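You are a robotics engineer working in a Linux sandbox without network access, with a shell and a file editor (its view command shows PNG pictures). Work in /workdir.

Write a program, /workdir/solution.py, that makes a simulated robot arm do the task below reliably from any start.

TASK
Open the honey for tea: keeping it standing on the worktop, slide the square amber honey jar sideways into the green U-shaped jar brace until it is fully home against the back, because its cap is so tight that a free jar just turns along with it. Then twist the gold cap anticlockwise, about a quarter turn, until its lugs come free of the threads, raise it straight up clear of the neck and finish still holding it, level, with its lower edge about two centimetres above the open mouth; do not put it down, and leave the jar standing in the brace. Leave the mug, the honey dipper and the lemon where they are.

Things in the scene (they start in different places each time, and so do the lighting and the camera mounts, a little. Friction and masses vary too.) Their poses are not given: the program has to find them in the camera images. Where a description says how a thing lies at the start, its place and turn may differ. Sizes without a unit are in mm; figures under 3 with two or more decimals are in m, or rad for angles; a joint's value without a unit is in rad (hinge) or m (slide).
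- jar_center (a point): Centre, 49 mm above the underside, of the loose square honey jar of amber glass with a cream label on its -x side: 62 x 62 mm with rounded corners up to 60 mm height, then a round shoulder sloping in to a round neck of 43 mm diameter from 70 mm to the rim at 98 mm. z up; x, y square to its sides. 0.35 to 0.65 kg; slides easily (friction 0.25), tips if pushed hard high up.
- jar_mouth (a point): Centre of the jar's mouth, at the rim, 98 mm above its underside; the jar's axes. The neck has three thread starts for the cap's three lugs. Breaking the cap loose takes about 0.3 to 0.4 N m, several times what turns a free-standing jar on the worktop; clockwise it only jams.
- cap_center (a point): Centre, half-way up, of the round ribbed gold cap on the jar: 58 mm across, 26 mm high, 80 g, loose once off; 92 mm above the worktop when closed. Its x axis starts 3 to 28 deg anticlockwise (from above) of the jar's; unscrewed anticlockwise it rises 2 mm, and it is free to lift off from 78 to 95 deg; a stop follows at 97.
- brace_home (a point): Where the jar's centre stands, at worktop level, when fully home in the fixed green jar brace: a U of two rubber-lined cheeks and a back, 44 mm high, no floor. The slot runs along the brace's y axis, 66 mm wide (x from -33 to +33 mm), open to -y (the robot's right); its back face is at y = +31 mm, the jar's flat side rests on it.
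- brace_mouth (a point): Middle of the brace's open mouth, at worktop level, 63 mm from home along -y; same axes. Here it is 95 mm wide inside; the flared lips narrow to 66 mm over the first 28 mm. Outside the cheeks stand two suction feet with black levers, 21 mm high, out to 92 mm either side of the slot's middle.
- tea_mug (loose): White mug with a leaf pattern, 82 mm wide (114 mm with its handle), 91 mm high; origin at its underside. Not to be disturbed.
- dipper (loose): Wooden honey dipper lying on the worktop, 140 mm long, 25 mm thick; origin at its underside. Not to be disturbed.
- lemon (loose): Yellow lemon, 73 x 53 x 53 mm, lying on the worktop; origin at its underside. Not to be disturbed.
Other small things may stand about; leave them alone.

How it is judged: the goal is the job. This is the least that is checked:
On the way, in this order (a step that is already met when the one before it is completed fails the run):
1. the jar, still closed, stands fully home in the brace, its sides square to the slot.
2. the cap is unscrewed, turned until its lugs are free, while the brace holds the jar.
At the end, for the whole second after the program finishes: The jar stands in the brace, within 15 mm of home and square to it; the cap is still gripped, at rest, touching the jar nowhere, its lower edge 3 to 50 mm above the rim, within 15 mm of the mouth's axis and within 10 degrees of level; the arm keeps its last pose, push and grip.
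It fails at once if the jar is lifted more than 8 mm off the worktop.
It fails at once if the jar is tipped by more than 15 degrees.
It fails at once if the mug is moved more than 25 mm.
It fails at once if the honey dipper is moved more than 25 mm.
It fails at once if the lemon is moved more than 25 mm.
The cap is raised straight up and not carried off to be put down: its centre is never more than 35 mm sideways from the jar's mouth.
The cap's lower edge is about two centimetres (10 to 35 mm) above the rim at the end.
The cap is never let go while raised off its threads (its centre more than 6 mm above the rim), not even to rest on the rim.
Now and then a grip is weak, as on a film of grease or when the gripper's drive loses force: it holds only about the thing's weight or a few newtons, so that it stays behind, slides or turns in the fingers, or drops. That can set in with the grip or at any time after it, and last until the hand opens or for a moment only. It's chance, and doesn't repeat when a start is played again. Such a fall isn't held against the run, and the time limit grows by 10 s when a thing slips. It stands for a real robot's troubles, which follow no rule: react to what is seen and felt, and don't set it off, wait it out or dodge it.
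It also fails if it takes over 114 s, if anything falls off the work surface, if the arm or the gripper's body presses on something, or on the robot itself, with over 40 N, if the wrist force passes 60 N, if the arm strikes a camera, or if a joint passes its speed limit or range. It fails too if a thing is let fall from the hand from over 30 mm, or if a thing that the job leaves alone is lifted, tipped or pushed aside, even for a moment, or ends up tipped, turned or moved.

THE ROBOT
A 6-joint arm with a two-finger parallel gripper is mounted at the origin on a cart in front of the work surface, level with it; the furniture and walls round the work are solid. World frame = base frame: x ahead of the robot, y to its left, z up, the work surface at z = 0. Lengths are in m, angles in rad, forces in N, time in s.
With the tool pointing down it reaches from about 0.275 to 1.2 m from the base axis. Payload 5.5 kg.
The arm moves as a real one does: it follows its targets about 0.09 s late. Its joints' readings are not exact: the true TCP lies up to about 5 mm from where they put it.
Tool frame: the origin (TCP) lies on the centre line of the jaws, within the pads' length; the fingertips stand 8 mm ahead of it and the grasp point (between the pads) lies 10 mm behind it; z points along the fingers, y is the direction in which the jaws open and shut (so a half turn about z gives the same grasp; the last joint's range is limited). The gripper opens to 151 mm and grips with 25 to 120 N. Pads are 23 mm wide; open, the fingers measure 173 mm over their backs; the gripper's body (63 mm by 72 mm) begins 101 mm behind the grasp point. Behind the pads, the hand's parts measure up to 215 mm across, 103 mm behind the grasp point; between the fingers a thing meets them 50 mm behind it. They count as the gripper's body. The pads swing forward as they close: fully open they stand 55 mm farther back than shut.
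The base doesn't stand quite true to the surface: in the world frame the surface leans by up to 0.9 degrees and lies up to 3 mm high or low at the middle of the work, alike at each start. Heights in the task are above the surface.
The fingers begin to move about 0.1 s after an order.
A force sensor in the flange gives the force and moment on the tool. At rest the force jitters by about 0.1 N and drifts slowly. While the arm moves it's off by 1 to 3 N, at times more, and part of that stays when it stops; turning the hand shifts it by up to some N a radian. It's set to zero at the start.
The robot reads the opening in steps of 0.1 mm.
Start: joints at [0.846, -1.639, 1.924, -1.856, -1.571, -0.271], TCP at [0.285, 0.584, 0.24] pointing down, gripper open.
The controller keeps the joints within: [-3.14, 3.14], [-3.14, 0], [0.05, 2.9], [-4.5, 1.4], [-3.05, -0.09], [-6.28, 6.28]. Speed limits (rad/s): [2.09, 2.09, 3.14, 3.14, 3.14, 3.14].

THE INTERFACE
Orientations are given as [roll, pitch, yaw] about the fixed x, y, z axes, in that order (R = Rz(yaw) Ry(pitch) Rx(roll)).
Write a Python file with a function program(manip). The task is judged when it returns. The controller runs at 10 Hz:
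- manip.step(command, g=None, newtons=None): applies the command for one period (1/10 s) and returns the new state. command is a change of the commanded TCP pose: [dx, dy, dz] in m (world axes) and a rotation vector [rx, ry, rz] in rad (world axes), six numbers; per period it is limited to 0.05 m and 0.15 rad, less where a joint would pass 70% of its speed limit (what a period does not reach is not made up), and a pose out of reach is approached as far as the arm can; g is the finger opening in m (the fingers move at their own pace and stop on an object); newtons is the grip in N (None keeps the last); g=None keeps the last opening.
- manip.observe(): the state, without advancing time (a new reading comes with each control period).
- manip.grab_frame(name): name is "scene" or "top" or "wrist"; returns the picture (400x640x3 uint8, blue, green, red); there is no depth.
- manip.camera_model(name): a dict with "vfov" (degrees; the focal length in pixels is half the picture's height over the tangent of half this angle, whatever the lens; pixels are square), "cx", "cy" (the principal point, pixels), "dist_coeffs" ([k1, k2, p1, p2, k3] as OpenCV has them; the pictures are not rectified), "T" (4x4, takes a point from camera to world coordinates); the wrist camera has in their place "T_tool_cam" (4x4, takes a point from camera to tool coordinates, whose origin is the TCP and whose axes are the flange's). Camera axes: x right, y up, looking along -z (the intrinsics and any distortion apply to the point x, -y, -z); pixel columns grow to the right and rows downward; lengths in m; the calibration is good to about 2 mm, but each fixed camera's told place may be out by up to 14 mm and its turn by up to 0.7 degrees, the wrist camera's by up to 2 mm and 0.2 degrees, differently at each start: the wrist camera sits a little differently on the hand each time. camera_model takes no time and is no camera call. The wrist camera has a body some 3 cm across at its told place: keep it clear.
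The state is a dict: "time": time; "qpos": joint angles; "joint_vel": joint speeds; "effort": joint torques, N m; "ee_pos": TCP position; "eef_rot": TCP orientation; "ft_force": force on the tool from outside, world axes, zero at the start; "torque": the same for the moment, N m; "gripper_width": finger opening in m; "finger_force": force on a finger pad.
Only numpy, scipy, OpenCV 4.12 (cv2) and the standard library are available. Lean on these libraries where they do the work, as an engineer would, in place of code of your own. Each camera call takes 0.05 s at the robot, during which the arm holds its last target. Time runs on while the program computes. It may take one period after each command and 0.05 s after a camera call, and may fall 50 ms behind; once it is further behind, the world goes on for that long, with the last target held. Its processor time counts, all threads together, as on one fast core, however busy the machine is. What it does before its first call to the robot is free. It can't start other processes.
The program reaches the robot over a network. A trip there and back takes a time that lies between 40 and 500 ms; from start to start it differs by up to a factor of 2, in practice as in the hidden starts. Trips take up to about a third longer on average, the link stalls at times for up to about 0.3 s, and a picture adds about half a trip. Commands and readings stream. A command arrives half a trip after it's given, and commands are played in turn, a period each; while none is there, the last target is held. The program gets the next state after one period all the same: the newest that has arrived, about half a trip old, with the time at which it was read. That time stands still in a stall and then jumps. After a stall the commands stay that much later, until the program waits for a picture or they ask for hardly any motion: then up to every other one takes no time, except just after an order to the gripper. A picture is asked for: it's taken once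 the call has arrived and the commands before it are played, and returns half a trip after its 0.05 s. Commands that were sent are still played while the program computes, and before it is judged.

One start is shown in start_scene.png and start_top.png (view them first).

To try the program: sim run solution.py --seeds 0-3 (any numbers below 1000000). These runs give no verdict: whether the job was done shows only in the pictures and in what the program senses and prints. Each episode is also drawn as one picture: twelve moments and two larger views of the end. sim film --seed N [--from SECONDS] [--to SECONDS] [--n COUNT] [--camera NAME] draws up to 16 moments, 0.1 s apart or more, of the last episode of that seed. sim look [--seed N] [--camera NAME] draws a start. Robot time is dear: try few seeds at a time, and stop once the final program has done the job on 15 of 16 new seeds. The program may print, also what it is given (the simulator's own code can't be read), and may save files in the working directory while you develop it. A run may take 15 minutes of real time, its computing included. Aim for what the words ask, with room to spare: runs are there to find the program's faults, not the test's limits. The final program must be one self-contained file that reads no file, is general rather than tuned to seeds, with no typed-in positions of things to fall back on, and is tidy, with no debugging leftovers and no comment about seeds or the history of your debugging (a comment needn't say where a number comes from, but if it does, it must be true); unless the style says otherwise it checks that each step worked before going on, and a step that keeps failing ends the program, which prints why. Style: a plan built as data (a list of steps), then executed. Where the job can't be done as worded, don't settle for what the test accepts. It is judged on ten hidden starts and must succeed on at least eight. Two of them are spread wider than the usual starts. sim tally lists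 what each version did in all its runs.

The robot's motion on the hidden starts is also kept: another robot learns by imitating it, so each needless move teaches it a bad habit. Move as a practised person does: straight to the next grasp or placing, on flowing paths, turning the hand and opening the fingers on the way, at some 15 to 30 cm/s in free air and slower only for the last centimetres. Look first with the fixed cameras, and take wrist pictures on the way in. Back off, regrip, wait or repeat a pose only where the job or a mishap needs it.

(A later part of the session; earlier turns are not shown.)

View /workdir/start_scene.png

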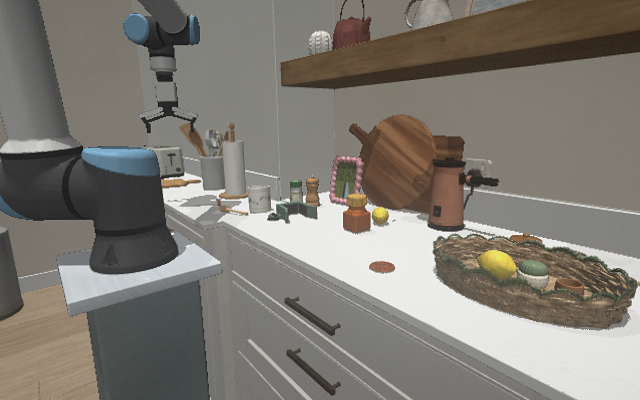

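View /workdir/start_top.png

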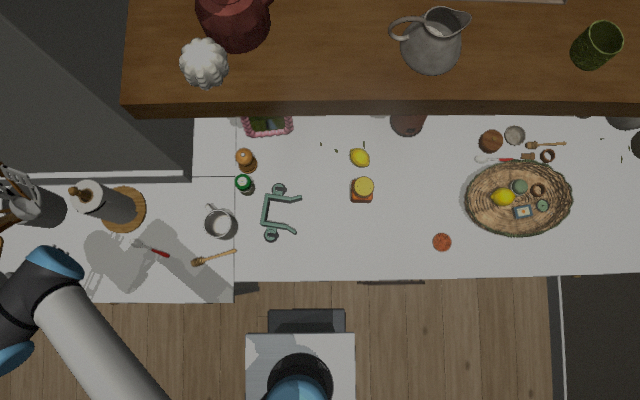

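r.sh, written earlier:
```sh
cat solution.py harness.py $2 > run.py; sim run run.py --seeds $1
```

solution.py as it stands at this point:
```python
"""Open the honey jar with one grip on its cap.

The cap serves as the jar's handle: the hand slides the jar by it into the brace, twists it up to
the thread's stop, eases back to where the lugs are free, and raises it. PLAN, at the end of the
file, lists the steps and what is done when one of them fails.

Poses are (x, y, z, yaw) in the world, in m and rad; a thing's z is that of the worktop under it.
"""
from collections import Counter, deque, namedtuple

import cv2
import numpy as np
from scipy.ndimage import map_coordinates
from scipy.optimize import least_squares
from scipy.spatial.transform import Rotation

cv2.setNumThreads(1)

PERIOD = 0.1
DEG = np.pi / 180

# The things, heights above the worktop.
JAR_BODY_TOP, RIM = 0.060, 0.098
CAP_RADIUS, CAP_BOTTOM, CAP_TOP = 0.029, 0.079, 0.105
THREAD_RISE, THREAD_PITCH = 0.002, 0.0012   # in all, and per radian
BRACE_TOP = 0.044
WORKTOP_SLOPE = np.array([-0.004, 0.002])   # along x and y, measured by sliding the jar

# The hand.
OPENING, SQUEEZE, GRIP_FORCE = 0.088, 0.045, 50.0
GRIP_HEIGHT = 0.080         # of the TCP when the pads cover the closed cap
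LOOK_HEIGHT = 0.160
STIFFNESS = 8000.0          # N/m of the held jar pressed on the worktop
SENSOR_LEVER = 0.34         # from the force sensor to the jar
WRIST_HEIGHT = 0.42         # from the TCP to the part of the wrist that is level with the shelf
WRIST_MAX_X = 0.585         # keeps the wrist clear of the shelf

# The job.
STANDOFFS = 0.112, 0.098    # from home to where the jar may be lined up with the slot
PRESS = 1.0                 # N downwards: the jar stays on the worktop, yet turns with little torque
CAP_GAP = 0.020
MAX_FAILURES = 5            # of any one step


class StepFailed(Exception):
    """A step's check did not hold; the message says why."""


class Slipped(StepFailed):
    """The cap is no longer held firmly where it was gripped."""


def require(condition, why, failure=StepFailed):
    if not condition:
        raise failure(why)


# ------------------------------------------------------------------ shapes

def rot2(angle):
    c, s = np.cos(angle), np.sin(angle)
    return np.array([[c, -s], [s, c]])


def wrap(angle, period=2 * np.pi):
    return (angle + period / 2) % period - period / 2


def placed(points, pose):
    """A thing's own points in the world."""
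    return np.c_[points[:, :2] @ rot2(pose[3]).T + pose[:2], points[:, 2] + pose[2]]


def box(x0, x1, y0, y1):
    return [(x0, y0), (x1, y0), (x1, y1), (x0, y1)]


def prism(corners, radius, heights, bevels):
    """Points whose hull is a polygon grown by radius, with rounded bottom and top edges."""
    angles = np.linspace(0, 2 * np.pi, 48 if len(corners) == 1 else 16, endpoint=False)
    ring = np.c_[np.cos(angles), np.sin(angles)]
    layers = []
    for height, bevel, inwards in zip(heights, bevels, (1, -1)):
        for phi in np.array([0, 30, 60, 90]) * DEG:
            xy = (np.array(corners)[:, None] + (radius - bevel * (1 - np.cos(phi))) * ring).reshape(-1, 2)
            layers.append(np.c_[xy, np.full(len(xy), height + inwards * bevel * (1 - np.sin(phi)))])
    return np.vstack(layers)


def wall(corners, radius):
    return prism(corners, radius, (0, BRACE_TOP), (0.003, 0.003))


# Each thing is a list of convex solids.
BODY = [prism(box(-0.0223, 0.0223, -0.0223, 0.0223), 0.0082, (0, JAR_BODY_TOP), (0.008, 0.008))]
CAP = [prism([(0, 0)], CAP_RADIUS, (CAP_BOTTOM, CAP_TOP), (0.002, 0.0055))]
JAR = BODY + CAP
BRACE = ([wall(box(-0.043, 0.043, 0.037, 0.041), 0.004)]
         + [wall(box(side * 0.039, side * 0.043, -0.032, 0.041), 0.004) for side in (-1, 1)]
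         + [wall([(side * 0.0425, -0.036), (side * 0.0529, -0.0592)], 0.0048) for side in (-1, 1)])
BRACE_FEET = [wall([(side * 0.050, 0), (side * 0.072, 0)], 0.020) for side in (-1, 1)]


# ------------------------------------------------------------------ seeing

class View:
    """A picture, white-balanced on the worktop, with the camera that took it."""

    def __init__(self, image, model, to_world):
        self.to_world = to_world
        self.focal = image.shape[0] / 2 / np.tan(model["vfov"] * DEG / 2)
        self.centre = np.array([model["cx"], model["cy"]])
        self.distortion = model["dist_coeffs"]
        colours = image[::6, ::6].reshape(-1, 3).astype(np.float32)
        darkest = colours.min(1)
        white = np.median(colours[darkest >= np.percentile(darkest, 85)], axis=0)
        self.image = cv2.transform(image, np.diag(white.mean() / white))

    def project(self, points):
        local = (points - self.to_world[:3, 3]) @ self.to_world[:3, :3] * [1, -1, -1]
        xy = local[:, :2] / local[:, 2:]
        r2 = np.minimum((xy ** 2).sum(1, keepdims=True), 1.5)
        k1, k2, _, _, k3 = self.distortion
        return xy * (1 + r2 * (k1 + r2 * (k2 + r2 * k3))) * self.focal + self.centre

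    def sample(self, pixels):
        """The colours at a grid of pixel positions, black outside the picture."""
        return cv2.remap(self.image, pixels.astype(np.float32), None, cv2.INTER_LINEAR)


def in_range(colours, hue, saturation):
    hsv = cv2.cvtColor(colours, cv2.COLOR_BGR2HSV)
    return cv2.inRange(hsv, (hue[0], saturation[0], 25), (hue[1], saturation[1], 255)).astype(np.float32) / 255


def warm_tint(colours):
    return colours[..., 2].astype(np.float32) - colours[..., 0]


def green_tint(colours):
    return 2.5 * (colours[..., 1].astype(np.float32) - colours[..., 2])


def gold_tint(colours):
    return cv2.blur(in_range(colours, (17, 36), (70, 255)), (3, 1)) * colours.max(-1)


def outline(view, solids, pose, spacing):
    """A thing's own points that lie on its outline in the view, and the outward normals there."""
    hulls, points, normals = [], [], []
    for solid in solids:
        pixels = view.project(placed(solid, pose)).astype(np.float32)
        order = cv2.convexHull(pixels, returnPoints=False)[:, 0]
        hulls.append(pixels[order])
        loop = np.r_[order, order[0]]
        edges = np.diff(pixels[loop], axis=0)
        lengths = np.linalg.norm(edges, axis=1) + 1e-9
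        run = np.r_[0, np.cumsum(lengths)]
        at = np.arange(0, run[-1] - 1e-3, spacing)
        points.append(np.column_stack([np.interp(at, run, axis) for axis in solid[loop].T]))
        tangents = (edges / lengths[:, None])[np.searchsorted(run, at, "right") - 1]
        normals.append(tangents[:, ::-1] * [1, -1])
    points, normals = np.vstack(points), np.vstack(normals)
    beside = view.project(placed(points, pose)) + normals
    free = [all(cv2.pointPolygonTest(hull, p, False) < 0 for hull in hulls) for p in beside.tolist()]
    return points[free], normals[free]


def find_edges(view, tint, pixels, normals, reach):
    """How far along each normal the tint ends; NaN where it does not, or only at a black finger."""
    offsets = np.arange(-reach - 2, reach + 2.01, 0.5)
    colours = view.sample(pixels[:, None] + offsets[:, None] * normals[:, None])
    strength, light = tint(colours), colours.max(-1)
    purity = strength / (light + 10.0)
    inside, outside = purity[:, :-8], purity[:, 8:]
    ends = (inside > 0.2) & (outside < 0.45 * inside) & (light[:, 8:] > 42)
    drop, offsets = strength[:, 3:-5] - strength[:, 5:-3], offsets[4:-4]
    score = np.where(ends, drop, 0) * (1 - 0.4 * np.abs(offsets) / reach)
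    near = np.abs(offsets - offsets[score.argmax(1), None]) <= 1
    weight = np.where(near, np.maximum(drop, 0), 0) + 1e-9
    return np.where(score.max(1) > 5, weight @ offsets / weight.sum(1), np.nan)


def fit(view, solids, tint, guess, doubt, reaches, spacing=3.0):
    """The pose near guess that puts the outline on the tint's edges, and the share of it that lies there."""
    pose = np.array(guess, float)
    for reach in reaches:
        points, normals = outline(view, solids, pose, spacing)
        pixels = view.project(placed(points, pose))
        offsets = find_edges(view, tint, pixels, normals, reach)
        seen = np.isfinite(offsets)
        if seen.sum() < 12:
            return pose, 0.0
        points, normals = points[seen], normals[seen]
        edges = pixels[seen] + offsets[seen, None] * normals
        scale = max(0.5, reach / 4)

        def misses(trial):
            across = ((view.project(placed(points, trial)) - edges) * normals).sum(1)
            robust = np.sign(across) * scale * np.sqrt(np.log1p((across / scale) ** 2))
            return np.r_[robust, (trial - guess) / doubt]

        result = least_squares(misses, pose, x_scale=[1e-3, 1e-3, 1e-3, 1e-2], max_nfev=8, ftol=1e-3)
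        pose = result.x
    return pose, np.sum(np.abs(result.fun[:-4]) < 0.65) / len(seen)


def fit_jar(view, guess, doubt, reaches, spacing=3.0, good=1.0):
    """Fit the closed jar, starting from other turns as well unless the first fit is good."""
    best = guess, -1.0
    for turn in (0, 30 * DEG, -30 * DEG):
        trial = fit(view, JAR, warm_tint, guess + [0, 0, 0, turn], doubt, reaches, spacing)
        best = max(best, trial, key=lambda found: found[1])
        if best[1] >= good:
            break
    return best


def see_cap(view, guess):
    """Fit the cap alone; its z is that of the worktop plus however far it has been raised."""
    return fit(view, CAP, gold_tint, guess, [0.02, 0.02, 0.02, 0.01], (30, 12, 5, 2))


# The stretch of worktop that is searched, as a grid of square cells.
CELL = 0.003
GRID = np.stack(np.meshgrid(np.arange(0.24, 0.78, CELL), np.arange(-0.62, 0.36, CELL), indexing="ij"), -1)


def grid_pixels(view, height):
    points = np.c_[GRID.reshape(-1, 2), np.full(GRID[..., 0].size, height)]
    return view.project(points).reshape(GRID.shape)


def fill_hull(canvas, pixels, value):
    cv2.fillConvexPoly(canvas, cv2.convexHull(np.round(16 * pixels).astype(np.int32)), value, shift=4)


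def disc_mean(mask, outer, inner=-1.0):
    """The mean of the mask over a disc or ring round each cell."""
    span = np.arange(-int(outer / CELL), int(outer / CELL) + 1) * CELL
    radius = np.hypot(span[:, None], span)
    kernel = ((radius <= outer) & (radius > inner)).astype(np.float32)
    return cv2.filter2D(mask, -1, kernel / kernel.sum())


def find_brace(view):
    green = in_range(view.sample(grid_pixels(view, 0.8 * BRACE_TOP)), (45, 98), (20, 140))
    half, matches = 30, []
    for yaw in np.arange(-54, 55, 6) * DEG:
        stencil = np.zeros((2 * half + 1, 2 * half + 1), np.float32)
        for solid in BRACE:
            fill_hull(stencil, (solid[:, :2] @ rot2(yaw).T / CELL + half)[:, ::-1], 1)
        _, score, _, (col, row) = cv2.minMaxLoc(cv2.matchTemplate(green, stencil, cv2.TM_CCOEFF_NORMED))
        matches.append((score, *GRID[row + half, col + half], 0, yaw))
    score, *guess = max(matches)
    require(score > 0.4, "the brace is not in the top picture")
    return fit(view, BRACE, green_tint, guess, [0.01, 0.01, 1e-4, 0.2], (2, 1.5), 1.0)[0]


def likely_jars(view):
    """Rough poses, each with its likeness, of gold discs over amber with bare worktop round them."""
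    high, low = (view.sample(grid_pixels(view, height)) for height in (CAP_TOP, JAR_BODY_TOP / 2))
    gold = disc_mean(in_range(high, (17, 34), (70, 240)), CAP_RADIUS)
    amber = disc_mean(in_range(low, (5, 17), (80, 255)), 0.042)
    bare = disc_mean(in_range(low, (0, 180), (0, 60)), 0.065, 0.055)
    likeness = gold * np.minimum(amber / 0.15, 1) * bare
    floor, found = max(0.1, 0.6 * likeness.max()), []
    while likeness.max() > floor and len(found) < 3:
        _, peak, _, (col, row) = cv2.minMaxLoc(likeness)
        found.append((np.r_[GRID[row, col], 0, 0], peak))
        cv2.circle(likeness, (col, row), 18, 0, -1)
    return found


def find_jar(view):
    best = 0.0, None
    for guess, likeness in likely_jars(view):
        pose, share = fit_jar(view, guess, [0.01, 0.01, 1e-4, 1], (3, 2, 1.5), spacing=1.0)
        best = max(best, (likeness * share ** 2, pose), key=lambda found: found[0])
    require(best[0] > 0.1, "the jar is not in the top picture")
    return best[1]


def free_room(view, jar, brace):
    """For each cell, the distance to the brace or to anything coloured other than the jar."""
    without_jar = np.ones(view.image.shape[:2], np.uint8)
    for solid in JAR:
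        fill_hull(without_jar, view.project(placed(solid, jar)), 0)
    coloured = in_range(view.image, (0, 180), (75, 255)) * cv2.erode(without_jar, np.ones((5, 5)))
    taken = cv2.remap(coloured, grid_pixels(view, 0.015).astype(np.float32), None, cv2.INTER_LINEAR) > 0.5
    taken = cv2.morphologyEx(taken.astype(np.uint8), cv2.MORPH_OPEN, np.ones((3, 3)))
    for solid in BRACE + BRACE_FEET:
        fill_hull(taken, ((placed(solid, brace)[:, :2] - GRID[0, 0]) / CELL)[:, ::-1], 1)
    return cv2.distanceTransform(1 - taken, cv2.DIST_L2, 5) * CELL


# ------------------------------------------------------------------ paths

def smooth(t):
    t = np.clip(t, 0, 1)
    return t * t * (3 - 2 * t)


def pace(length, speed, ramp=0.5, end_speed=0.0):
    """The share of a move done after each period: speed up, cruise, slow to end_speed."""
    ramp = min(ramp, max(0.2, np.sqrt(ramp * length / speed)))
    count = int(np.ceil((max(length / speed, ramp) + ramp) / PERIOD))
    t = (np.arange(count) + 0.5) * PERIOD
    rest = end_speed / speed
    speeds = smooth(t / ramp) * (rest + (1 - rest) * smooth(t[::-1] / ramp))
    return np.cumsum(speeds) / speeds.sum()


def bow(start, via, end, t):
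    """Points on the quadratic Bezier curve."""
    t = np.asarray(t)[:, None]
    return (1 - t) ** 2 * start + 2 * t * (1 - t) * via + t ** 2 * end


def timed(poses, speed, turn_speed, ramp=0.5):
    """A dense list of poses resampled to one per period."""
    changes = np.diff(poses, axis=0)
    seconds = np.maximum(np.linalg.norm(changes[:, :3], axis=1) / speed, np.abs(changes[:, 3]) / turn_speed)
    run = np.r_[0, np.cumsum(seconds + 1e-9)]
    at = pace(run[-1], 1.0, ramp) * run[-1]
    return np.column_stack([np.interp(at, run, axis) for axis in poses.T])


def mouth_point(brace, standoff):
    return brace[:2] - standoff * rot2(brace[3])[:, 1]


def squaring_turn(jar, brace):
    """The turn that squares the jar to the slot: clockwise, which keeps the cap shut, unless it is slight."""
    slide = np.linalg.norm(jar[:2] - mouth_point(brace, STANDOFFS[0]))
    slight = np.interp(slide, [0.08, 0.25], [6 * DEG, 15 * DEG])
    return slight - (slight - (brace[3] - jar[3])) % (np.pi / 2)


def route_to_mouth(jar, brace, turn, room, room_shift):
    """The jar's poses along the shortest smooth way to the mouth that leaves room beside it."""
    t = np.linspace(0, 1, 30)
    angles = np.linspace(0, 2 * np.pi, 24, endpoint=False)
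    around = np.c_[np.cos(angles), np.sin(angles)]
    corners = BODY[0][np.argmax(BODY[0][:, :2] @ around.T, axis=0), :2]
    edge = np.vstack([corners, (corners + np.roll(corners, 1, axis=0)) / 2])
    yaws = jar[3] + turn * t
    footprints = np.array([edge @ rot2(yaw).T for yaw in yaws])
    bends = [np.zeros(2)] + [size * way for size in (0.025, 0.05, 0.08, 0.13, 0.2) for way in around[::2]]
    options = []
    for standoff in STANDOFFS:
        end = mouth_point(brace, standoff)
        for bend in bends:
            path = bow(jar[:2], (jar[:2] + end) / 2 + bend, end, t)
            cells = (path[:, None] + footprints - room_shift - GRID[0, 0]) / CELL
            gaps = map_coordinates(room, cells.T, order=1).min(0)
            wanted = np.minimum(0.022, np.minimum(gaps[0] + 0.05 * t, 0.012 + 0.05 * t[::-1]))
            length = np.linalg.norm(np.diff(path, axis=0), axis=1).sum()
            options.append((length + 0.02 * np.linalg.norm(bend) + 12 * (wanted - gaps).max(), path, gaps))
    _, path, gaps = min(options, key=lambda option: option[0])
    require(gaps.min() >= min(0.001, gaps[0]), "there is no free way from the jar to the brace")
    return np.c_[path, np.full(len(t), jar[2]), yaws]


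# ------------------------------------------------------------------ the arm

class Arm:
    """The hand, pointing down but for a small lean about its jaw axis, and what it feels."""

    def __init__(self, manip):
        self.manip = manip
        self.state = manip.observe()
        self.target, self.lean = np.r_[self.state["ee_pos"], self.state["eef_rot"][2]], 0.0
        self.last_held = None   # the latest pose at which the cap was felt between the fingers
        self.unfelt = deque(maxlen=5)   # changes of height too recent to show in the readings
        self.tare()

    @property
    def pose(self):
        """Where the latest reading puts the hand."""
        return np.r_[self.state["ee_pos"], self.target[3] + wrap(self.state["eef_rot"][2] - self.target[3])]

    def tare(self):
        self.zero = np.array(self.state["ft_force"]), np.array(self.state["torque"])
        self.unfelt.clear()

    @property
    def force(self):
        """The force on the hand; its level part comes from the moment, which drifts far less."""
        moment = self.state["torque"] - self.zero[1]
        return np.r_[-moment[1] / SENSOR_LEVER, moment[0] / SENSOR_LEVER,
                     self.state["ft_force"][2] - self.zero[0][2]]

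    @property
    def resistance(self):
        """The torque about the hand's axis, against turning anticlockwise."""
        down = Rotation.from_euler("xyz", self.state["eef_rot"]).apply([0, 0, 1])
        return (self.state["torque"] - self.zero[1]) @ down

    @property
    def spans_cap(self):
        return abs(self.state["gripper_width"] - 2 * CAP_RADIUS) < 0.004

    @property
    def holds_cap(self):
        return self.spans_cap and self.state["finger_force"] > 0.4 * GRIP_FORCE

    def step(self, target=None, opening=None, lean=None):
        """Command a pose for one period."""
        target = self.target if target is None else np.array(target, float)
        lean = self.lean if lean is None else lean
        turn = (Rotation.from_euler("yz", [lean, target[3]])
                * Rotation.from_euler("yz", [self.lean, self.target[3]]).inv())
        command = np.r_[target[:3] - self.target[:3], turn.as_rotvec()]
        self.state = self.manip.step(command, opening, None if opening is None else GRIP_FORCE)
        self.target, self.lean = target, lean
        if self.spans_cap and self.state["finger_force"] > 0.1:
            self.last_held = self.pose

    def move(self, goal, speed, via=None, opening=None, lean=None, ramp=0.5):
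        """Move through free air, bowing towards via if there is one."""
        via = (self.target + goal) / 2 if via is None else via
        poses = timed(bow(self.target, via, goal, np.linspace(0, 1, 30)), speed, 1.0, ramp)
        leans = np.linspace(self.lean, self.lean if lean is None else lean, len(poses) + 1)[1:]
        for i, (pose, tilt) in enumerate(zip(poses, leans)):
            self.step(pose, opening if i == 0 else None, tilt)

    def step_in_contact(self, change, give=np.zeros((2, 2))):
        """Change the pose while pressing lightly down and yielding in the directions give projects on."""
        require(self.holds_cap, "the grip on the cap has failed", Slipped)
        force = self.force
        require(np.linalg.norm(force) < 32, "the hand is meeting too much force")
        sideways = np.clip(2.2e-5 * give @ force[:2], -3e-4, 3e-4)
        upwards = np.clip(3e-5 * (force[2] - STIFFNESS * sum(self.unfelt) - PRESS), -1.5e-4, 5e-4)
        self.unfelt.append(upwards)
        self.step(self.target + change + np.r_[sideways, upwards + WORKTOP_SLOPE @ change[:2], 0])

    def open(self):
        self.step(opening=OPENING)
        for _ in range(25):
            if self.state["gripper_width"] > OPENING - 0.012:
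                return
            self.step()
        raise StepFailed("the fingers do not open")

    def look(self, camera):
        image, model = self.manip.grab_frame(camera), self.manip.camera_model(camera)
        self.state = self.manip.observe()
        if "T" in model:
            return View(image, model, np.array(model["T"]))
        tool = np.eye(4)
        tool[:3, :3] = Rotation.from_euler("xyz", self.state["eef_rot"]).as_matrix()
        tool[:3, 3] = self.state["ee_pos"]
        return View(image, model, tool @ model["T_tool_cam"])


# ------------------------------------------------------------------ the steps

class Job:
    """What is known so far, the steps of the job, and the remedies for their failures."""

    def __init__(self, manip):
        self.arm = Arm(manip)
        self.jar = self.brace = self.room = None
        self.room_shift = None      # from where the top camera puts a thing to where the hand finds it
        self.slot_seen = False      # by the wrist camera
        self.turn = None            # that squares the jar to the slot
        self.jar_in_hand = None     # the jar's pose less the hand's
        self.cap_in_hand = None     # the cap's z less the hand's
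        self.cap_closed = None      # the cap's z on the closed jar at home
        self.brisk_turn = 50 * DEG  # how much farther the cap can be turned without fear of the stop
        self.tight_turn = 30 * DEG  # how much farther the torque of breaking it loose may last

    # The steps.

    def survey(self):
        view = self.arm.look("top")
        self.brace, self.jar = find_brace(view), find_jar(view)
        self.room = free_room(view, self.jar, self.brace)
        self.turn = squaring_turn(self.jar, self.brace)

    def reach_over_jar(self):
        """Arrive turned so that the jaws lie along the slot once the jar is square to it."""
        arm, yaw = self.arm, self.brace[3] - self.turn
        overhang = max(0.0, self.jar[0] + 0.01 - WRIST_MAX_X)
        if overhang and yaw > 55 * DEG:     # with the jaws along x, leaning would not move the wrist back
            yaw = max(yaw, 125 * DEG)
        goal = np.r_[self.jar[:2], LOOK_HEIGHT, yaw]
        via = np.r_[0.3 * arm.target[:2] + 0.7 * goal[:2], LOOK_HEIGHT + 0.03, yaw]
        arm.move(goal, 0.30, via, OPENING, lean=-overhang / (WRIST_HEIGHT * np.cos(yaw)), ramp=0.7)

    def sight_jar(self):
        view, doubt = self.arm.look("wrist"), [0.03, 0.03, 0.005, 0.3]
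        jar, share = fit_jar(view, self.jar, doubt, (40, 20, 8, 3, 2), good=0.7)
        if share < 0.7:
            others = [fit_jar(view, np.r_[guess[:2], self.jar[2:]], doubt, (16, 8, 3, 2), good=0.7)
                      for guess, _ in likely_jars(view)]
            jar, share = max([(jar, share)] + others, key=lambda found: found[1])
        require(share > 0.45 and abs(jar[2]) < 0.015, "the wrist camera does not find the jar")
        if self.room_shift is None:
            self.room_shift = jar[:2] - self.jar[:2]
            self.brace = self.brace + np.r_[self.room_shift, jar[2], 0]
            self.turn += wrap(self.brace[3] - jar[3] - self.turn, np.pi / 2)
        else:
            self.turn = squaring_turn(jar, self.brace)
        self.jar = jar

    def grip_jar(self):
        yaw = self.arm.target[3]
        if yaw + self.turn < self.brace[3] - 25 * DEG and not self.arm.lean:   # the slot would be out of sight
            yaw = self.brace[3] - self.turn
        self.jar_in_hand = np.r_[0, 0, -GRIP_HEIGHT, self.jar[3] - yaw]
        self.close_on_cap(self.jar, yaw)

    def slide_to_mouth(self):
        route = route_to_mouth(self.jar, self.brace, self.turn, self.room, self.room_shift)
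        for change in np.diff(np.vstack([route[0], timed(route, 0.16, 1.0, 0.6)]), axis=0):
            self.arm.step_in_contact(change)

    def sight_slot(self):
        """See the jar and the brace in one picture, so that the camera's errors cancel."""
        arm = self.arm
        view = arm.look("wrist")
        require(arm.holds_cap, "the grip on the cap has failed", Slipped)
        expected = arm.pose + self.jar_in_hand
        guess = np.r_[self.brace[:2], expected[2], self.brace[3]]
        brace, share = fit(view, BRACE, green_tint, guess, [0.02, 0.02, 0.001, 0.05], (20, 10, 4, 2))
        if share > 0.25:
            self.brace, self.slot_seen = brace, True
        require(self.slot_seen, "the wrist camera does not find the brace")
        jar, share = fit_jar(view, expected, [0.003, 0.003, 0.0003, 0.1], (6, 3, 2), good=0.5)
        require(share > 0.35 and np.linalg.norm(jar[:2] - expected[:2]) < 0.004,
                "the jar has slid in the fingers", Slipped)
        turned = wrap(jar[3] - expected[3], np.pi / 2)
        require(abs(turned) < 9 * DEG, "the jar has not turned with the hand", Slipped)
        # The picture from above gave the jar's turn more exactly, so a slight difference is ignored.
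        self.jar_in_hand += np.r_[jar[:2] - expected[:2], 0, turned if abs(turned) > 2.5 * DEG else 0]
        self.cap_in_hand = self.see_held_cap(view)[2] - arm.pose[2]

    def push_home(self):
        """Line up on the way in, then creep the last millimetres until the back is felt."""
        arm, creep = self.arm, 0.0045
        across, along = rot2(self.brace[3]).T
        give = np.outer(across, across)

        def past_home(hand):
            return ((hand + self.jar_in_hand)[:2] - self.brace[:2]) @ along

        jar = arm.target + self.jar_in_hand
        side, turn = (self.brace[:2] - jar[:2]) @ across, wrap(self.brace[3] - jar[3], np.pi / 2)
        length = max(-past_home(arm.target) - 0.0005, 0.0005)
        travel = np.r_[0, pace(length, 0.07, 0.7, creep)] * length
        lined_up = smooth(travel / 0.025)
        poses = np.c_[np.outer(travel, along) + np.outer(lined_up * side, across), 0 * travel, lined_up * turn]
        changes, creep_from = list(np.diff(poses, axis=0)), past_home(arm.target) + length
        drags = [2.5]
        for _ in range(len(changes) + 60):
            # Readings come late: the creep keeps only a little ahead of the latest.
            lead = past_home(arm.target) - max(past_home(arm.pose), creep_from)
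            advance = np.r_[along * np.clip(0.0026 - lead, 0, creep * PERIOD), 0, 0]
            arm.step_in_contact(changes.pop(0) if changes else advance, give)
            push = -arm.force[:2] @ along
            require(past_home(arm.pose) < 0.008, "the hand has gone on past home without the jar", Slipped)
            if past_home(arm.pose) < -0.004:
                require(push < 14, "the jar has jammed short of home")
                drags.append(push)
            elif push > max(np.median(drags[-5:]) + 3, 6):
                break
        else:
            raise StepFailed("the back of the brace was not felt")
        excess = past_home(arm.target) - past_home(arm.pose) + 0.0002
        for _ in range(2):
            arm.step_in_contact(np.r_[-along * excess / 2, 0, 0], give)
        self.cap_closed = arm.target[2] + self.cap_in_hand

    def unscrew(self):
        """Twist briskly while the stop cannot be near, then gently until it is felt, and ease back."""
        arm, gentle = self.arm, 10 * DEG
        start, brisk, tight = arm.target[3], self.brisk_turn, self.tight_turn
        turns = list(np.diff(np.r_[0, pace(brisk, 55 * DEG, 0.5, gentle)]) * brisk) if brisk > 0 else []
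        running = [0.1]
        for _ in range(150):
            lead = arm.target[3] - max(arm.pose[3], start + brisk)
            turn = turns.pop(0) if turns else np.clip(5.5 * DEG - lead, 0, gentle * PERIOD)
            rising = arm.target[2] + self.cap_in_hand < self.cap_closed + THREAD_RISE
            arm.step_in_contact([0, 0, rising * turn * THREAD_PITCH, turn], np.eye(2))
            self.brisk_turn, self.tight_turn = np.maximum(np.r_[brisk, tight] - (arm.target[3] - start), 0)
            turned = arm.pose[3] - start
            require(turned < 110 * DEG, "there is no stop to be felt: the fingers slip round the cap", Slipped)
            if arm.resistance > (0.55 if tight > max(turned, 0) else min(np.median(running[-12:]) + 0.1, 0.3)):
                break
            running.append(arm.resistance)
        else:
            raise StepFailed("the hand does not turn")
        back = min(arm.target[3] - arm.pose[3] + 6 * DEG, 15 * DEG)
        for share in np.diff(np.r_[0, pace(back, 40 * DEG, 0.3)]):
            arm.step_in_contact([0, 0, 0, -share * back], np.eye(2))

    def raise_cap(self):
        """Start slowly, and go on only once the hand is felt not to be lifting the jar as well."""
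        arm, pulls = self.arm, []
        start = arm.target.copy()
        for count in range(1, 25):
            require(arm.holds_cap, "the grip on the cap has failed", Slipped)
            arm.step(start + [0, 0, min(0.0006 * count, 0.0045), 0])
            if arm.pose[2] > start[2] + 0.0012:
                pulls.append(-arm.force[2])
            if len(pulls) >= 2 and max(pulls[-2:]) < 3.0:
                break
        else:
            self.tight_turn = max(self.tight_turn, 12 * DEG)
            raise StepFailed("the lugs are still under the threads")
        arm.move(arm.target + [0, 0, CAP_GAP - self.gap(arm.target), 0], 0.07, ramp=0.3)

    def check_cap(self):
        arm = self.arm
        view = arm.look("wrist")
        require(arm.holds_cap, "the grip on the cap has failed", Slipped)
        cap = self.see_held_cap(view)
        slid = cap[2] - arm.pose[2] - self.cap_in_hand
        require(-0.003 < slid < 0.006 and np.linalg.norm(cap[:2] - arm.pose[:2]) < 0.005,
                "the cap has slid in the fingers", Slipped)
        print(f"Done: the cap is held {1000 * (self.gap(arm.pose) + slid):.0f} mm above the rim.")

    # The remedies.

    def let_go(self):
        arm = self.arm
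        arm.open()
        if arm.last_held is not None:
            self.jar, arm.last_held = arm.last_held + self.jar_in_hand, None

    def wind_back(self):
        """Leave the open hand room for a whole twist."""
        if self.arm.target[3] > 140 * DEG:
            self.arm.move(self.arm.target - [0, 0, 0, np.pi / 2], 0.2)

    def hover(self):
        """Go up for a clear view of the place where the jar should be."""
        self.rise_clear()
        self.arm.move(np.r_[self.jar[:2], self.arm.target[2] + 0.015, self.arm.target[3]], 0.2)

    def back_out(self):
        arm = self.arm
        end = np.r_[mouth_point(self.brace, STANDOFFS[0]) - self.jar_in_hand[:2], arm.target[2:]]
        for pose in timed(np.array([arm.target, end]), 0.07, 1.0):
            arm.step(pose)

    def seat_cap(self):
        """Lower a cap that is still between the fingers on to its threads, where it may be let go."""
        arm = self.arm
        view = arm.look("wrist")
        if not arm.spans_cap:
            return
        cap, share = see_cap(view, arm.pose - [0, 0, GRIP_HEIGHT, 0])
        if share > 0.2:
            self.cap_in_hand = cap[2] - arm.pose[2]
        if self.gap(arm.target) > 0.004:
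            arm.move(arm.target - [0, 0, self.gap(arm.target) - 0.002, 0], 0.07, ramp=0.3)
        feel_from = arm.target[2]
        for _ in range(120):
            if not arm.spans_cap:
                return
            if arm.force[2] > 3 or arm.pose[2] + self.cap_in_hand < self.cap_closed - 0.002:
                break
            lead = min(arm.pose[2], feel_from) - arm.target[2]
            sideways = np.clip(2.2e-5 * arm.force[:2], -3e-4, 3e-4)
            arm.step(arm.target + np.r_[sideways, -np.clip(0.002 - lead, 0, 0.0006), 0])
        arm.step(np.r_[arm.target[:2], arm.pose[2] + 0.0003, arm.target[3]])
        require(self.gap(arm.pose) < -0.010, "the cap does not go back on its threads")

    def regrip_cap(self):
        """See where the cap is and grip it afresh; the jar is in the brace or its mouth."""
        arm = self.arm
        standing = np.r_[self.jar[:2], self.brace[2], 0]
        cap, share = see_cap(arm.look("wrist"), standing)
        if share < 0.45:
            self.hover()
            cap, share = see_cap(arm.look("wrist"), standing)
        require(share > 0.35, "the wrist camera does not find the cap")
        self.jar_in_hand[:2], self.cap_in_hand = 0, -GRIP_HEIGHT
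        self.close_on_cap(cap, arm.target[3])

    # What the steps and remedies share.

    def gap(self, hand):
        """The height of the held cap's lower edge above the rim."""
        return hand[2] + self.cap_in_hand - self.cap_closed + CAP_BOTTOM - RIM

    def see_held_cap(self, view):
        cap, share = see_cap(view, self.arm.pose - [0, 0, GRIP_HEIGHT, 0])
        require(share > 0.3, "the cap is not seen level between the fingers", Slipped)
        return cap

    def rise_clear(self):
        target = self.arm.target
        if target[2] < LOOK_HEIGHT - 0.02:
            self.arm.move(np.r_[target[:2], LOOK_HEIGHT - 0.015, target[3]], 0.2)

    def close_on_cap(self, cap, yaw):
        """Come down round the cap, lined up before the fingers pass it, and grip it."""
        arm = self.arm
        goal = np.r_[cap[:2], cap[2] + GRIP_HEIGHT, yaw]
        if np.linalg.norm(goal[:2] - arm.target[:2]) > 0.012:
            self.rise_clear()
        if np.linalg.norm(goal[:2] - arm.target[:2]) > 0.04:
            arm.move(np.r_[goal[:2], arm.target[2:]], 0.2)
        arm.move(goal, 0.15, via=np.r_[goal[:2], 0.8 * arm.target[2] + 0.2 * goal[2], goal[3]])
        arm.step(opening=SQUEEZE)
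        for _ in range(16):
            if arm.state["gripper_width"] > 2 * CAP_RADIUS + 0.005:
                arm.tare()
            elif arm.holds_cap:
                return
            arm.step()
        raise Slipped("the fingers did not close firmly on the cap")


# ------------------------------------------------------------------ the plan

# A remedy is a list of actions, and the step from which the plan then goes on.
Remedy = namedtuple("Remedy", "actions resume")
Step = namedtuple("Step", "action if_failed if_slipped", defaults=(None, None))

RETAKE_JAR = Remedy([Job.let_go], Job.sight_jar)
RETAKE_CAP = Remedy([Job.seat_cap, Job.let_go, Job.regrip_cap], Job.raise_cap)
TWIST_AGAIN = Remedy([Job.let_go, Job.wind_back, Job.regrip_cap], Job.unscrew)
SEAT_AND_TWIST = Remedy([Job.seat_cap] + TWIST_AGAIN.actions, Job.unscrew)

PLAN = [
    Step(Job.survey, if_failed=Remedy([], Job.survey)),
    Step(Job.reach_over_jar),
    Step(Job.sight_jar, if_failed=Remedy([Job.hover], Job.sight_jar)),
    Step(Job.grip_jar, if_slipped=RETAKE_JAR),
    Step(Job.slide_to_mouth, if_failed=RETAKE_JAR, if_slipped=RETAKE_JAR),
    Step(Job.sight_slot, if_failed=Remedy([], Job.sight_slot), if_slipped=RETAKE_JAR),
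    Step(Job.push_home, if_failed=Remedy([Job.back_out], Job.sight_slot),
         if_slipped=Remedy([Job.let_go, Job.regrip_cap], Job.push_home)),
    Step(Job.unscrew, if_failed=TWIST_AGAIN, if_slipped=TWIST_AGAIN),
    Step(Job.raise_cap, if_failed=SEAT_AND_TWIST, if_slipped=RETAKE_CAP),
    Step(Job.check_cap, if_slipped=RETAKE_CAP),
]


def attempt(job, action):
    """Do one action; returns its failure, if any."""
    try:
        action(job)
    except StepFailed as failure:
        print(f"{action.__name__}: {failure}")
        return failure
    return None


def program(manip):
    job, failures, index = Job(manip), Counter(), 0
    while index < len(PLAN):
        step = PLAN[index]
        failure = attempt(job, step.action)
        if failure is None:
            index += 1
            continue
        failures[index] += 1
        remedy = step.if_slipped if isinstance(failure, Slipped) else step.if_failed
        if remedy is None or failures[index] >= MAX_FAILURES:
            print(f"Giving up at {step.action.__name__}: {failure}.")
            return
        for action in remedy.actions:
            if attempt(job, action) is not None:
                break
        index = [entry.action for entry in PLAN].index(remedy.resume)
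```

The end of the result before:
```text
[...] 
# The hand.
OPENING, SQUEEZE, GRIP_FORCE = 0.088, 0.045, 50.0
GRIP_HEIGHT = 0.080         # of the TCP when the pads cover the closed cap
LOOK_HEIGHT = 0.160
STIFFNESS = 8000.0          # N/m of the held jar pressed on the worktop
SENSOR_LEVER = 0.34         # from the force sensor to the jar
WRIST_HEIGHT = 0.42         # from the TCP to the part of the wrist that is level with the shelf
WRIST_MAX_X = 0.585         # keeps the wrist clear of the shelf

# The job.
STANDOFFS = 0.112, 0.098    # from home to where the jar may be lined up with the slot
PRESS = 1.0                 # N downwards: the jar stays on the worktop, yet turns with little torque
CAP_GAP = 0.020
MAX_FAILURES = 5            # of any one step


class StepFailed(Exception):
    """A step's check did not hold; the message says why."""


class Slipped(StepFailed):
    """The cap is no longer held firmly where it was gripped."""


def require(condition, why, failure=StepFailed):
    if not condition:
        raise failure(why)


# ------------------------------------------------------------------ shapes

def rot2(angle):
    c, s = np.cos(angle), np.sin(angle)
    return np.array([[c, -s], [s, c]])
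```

```bash
cd /workdir; python3 - <<'E'
s=open('solution.py').read()
def rep(a,b):
    global s
    assert s.count(a)==1,a
    s=s.replace(a,b)
rep("past_home(arm.pose) < 0.008","past_home(arm.pose) < 0.010")
rep('''            if arm.resistance > (0.55 if tight > max(turned, 0) else min(np.median(running[-12:]) + 0.1, 0.3)):
''','''            breaking_loose = max(turned, 0) < tight
            if arm.resistance > (0.55 if breaking_loose else min(np.median(running[-12:]) + 0.1, 0.3)):
''')
rep("        self.last_held = None   #","        self.last_held = None           #")
rep("    def let_go(self):\n",'    def let_go(self):\n        """Open the hand; the jar is to be looked for where it was last felt."""\n')
rep("    def back_out(self):\n",'    def back_out(self):\n        """Draw the jar back to the front of the mouth."""\n')
rep("its level part comes from the moment, which drifts far less.","its level part comes from the moment, which is steadier.")
open('solution.py','w').write(s)
E
cp fault.py f1.py; cat >> f1.py <<'E'
EV=[('push_home',14,'jam')]
_F=FAKE
def FAKE(s,st):
    st=_F(s,st)
    if _S['on']=='jam' and s.tag=='push_home': st['torque']=st['torque']-[5.5,0,0];_S['on']=None
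    return st
_sj=Job.sight_jar;_once=[1]
def sight_jar(self):
    if _once: _once.pop();raise StepFailed('injected')
    _sj(self)
Job.sight_jar=sight_jar
PLAN[2]=Step(sight_jar,Remedy([Job.hover],sight_jar))
for _i in (3,4,5): PLAN[_i]=Step(*[Remedy([Job.let_go],sight_jar) if _x==RETAKE_JAR else _x for _x in PLAN[_i]])
E
sh r.sh 205 f1.py; python3 -m pyflakes solution.py 2>&1 | head -5; awk 'length>115' solution.py
```

```bash
cd /workdir; sim run solution.py --seeds 1000-1007 | tee final1.txt
```

```text
seed 205: ran (24.17 s, 0.18 s of it while the program computed)
  peaks (forces smoothed over 0.04 s; joint_speed as a share of its limit): {'wrist_N': 9.85, 'joint_speed': 0.4}
  printed:
    sight_jar: injected
      hover t=4.3 Fxy 0.5 Fz -0.2..0.4 Mz -0.03 
      grip_jar t=6.9 Fxy 3.1 Fz 0.0..1.4 Mz 0.02 
      slide_to_mouth t=8.2 Fxy 3.9 Fz -0.3..6.7 Mz 0.02 turn -29
       INJECT jam push_home
    push_home: the jar has jammed short of home
      push_home t=10.4 Fxy 3.4 Fz -1.0..1.0 Mz -0.01 home [ -0.1 -76.8]
      back_out t=12.0 Fxy 19.1 Fz -1.0..3.7 Mz 0.03 
      push_home t=16.7 Fxy 7.8 Fz -2.0..3.5 Mz 0.03 home [0.8 3.5]
      unscrew t=20.2 Fxy 11.9 Fz -1.6..4.2 Mz 0.27 turn max 63 end 53
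      raise_cap t=22.0 Fxy 3.8 Fz -2.3..0.4 Mz 0.21 pulls [1.4 1.4 1.6 1.4]
    Done: the cap is held 20 mm above the rim.
    id 288982
seed 205 drawn, picture: /workdir/pics/film_43_205.png
1 run
```

```text
seed 1000: ran (23.25 s, 0.11 s of it while the program computed)
  peaks (forces smoothed over 0.04 s; joint_speed as a share of its limit): {'wrist_N': 9.59, 'joint_speed': 0.41}
  printed:
    Done: the cap is held 20 mm above the rim.
seed 1001: ran (19.22 s, 0.1 s of it while the program computed)
  peaks (forces smoothed over 0.04 s; joint_speed as a share of its limit): {'wrist_N': 9.6, 'joint_speed': 0.34}
  printed:
    Done: the cap is held 20 mm above the rim.
seed 1002: ran (21.4 s, 0.09 s of it while the program computed)
  peaks (forces smoothed over 0.04 s; joint_speed as a share of its limit): {'wrist_N': 11.86, 'joint_speed': 0.44}
  printed:
    Done: the cap is held 20 mm above the rim.
seed 1003: ran (27.17 s, 0.13 s of it while the program computed)
  peaks (forces smoothed over 0.04 s; joint_speed as a share of its limit): {'wrist_N': 11.26, 'joint_speed': 0.34}
  printed:
    slide_to_mouth: the grip on the cap has failed
    slide_to_mouth: the grip on the cap has failed
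    Done: the cap is held 21 mm above the rim.
seed 1004: ran (21.44 s, 0.05 s of it while the program computed)
  peaks (forces smoothed over 0.04 s; joint_speed as a share of its limit): {'wrist_N': 11.07, 'joint_speed': 0.39}
  printed:
    Done: the cap is held 20 mm above the rim.
seed 1005: ran (23.7 s, 0.07 s of it while the program computed)
  peaks (forces smoothed over 0.04 s; joint_speed as a share of its limit): {'wrist_N': 11.83, 'joint_speed': 0.4}
  printed:
    Done: the cap is held 20 mm above the rim.
seed 1006: ran (21.47 s, 0.05 s of it while the program computed)
  peaks (forces smoothed over 0.04 s; joint_speed as a share of its limit): {'wrist_N': 14.78, 'joint_speed': 0.42}
  printed:
    Done: the cap is held 20 mm above the rim.
seed 1007: ran (19.36 s, 0.05 s of it while the program computed)
  peaks (forces smoothed over 0.04 s; joint_speed as a share of its limit): {'wrist_N': 14.18, 'joint_speed': 0.36}
  printed:
    Done: the cap is held 20 mm above the rim.
seed 1000 drawn, picture: /workdir/pics/film_51_1000.png
seed 1001 drawn, picture: /workdir/pics/film_51_1001.png
seed 1002 drawn, picture: /workdir/pics/film_51_1002.png
seed 1003 drawn, picture: /workdir/pics/film_51_1003.png
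seed 1004 drawn, picture: /workdir/pics/film_51_1004.png
seed 1005 drawn, picture: /workdir/pics/film_51_1005.png
seed 1006 drawn, picture: /workdir/pics/film_51_1006.png
seed 1007 drawn, picture: /workdir/pics/film_51_1007.png
8 run
```

```bash
cd /workdir; sim run solution.py --seeds 1008-1015 | tee final2.txt | grep -v drawn; python3 -c "
import cv2,glob,numpy as np
F=[glob.glob('pics/film_*_%d.png'%s)[0] for s in range(1000,1016)]
I=[np.hstack([cv2.imread(f)[735:1025,130:450],cv2.resize(cv2.imread(f)[545:617,1015:1105],(320,290),interpolation=cv2.INTER_CUBIC)]) for f in F]
I+=[I[0]*0]*2
cv2.imwrite('pics/o.png',np.vstack([np.hstack(I[i*3:i*3+3]) for i in range(6)]))"; sim film --seed 1003 --from 17 --n 12; sim tally | tail -8
```

View /workdir/pics/o.png

```text
seed 1008: ran (23.41 s, 0.06 s of it while the program computed)
  peaks (forces smoothed over 0.04 s; joint_speed as a share of its limit): {'wrist_N': 11.59, 'joint_speed': 0.35}
  printed:
    Done: the cap is held 20 mm above the rim.
seed 1009: ran (25.37 s, 0.09 s of it while the program computed)
  peaks (forces smoothed over 0.04 s; joint_speed as a share of its limit): {'wrist_N': 11.19, 'joint_speed': 0.4}
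  printed:
    slide_to_mouth: the grip on the cap has failed
    Done: the cap is held 20 mm above the rim.
seed 1010: ran (20.02 s, 0.09 s of it while the program computed)
  peaks (forces smoothed over 0.04 s; joint_speed as a share of its limit): {'wrist_N': 10.82, 'joint_speed': 0.39}
  printed:
    Done: the cap is held 20 mm above the rim.
seed 1011: ran (24.21 s, 0.09 s of it while the program computed)
  peaks (forces smoothed over 0.04 s; joint_speed as a share of its limit): {'wrist_N': 15.4, 'joint_speed': 0.37}
  printed:
    slide_to_mouth: the grip on the cap has failed
    Done: the cap is held 21 mm above the rim.
seed 1012: ran (20.52 s, 0.08 s of it while the program computed)
  peaks (forces smoothed over 0.04 s; joint_speed as a share of its limit): {'wrist_N': 12.61, 'joint_speed': 0.37}
  printed:
    Done: the cap is held 20 mm above the rim.
seed 1013: ran (24.58 s, 0.07 s of it while the program computed)
  peaks (forces smoothed over 0.04 s; joint_speed as a share of its limit): {'wrist_N': 11.48, 'joint_speed': 0.32}
  printed:
    Done: the cap is held 20 mm above the rim.
seed 1014: ran (20.66 s, 0.09 s of it while the program computed)
  peaks (forces smoothed over 0.04 s; joint_speed as a share of its limit): {'wrist_N': 11.07, 'joint_speed': 0.4}
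  printed:
    Done: the cap is held 20 mm above the rim.
seed 1015: ran (26.42 s, 0.16 s of it while the program computed)
  peaks (forces smoothed over 0.04 s; joint_speed as a share of its limit): {'wrist_N': 13.78, 'joint_speed': 0.37}
  printed:
    push_home: the grip on the cap has failed
    Done: the cap is held 19 mm above the rim.
8 run
picture: /workdir/pics/part_0_1003.png
version 12, run2.py: 1 runs, on seeds 202; peak wrist force 12 N, highest fall 0 mm, largest shift of a thing to be left alone 0 mm
version 13, run3.py: 1 runs, on seeds 203; peak wrist force 19 N, highest fall 0 mm, largest shift of a thing to be left alone 0 mm
version 14, run1.py: 1 runs, on seeds 204; peak wrist force 29 N, highest fall 2 mm, largest shift of a thing to be left alone 0 mm
version 15, run2.py: 1 runs, on seeds 203; peak wrist force 15 N, highest fall 0 mm, largest shift of a thing to be left alone 0 mm
version 16, run3.py: 1 runs, on seeds 143; peak wrist force 10 N, highest fall 0 mm, largest shift of a thing to be left alone 0 mm
version 17, run.py: 5 runs, on seeds 204,300-303; peak wrist force 14 N, highest fall 0 mm, largest shift of a thing to be left alone 0 mm
version 18, run.py: 1 runs, on seeds 205; peak wrist force 10 N, highest fall 0 mm, largest shift of a thing to be left alone 0 mm
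version 19, solution.py as it stands: 16 runs, on seeds 1000-1015; peak wrist force 15 N, highest fall 0 mm, largest shift of a thing to be left alone 0 mm
```

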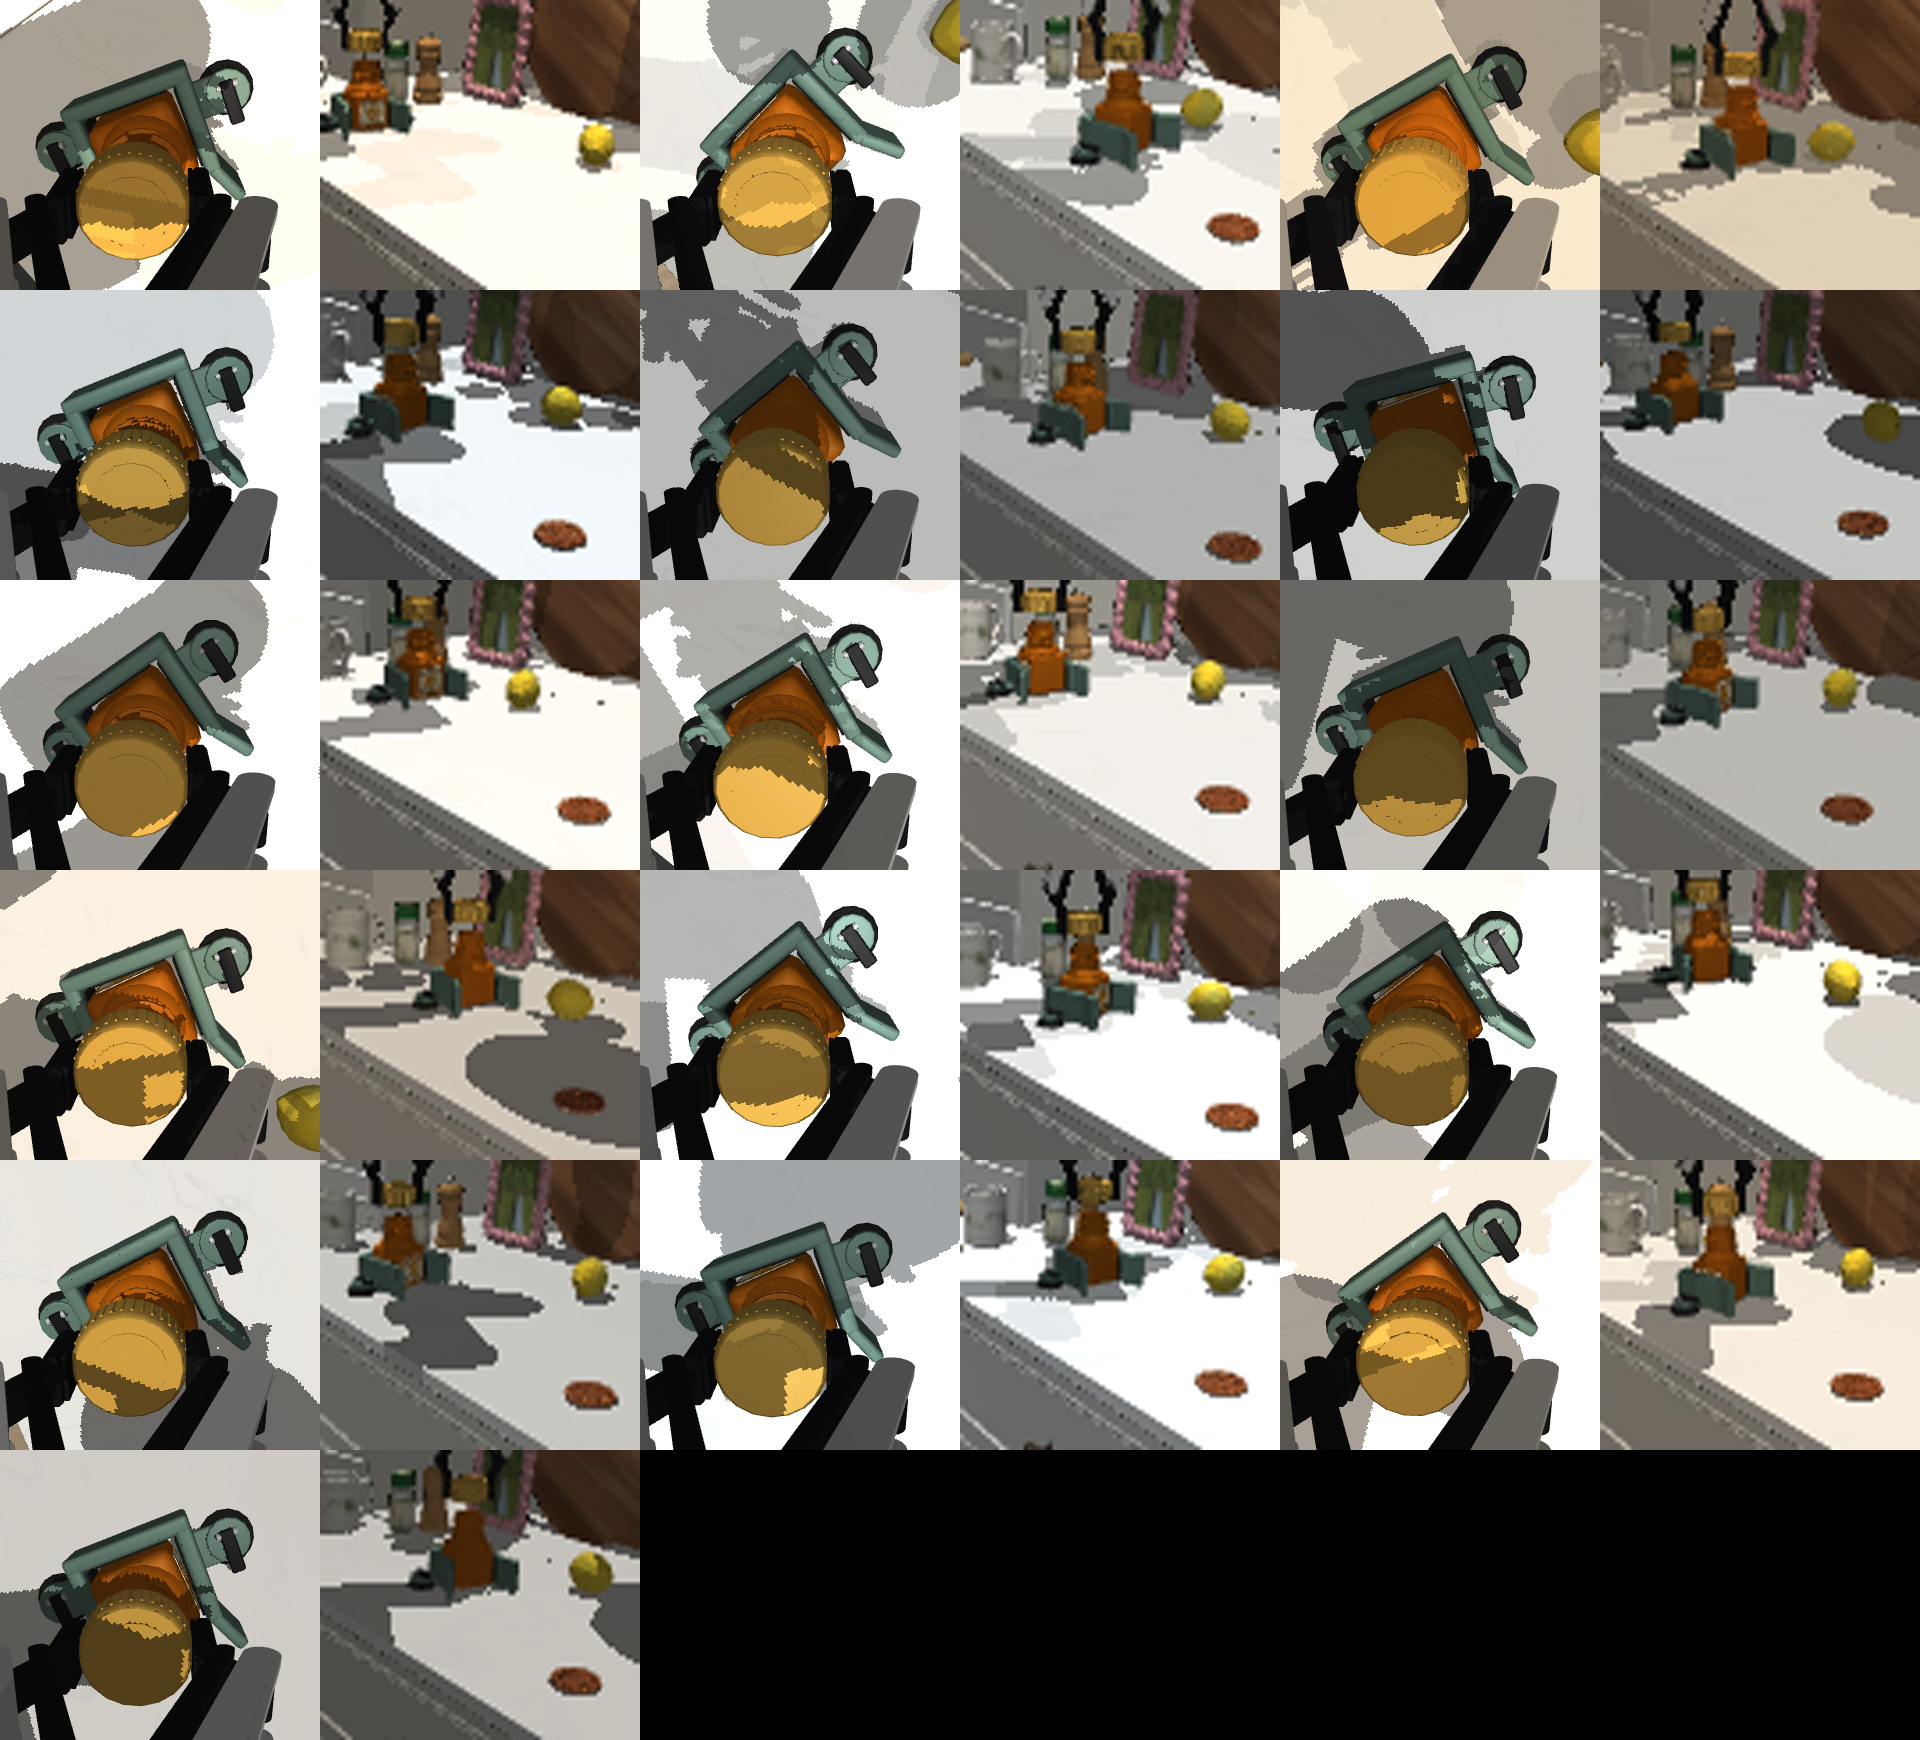

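```bash
cd /workdir; sim tally | head -12; grep -n -i -E "seed|debug|pickle|open\(['\"]" solution.py; wc -l solution.py
```

```text
versions 1-7: 22 runs
version 8, run.py: 4 runs, on seeds 102,147,168,173; peak wrist force 11 N, highest fall 0 mm, largest shift of a thing to be left alone 0 mm
version 9, run.py: 1 runs, on seeds 168; peak wrist force 19 N, highest fall 0 mm, largest shift of a thing to be left alone 0 mm
version 10, run.py: 4 runs, on seeds 113,143,149,170; peak wrist force 11 N, highest fall 0 mm, largest shift of a thing to be left alone 0 mm
version 11, run1.py: 1 runs, on seeds 201; peak wrist force 11 N, highest fall 5 mm, largest shift of a thing to be left alone 0 mm
version 12, run2.py: 1 runs, on seeds 202; peak wrist force 12 N, highest fall 0 mm, largest shift of a thing to be left alone 0 mm
version 13, run3.py: 1 runs, on seeds 203; peak wrist force 19 N, highest fall 0 mm, largest shift of a thing to be left alone 0 mm
version 14, run1.py: 1 runs, on seeds 204; peak wrist force 29 N, highest fall 2 mm, largest shift of a thing to be left alone 0 mm
version 15, run2.py: 1 runs, on seeds 203; peak wrist force 15 N, highest fall 0 mm, largest shift of a thing to be left alone 0 mm
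version 16, run3.py: 1 runs, on seeds 143; peak wrist force 10 N, highest fall 0 mm, largest shift of a thing to be left alone 0 mm
version 17, run.py: 5 runs, on seeds 204,300-303; peak wrist force 14 N, highest fall 0 mm, largest shift of a thing to be left alone 0 mm
version 18, run.py: 1 runs, on seeds 205; peak wrist force 10 N, highest fall 0 mm, largest shift of a thing to be left alone 0 mm
774 solution.py
```

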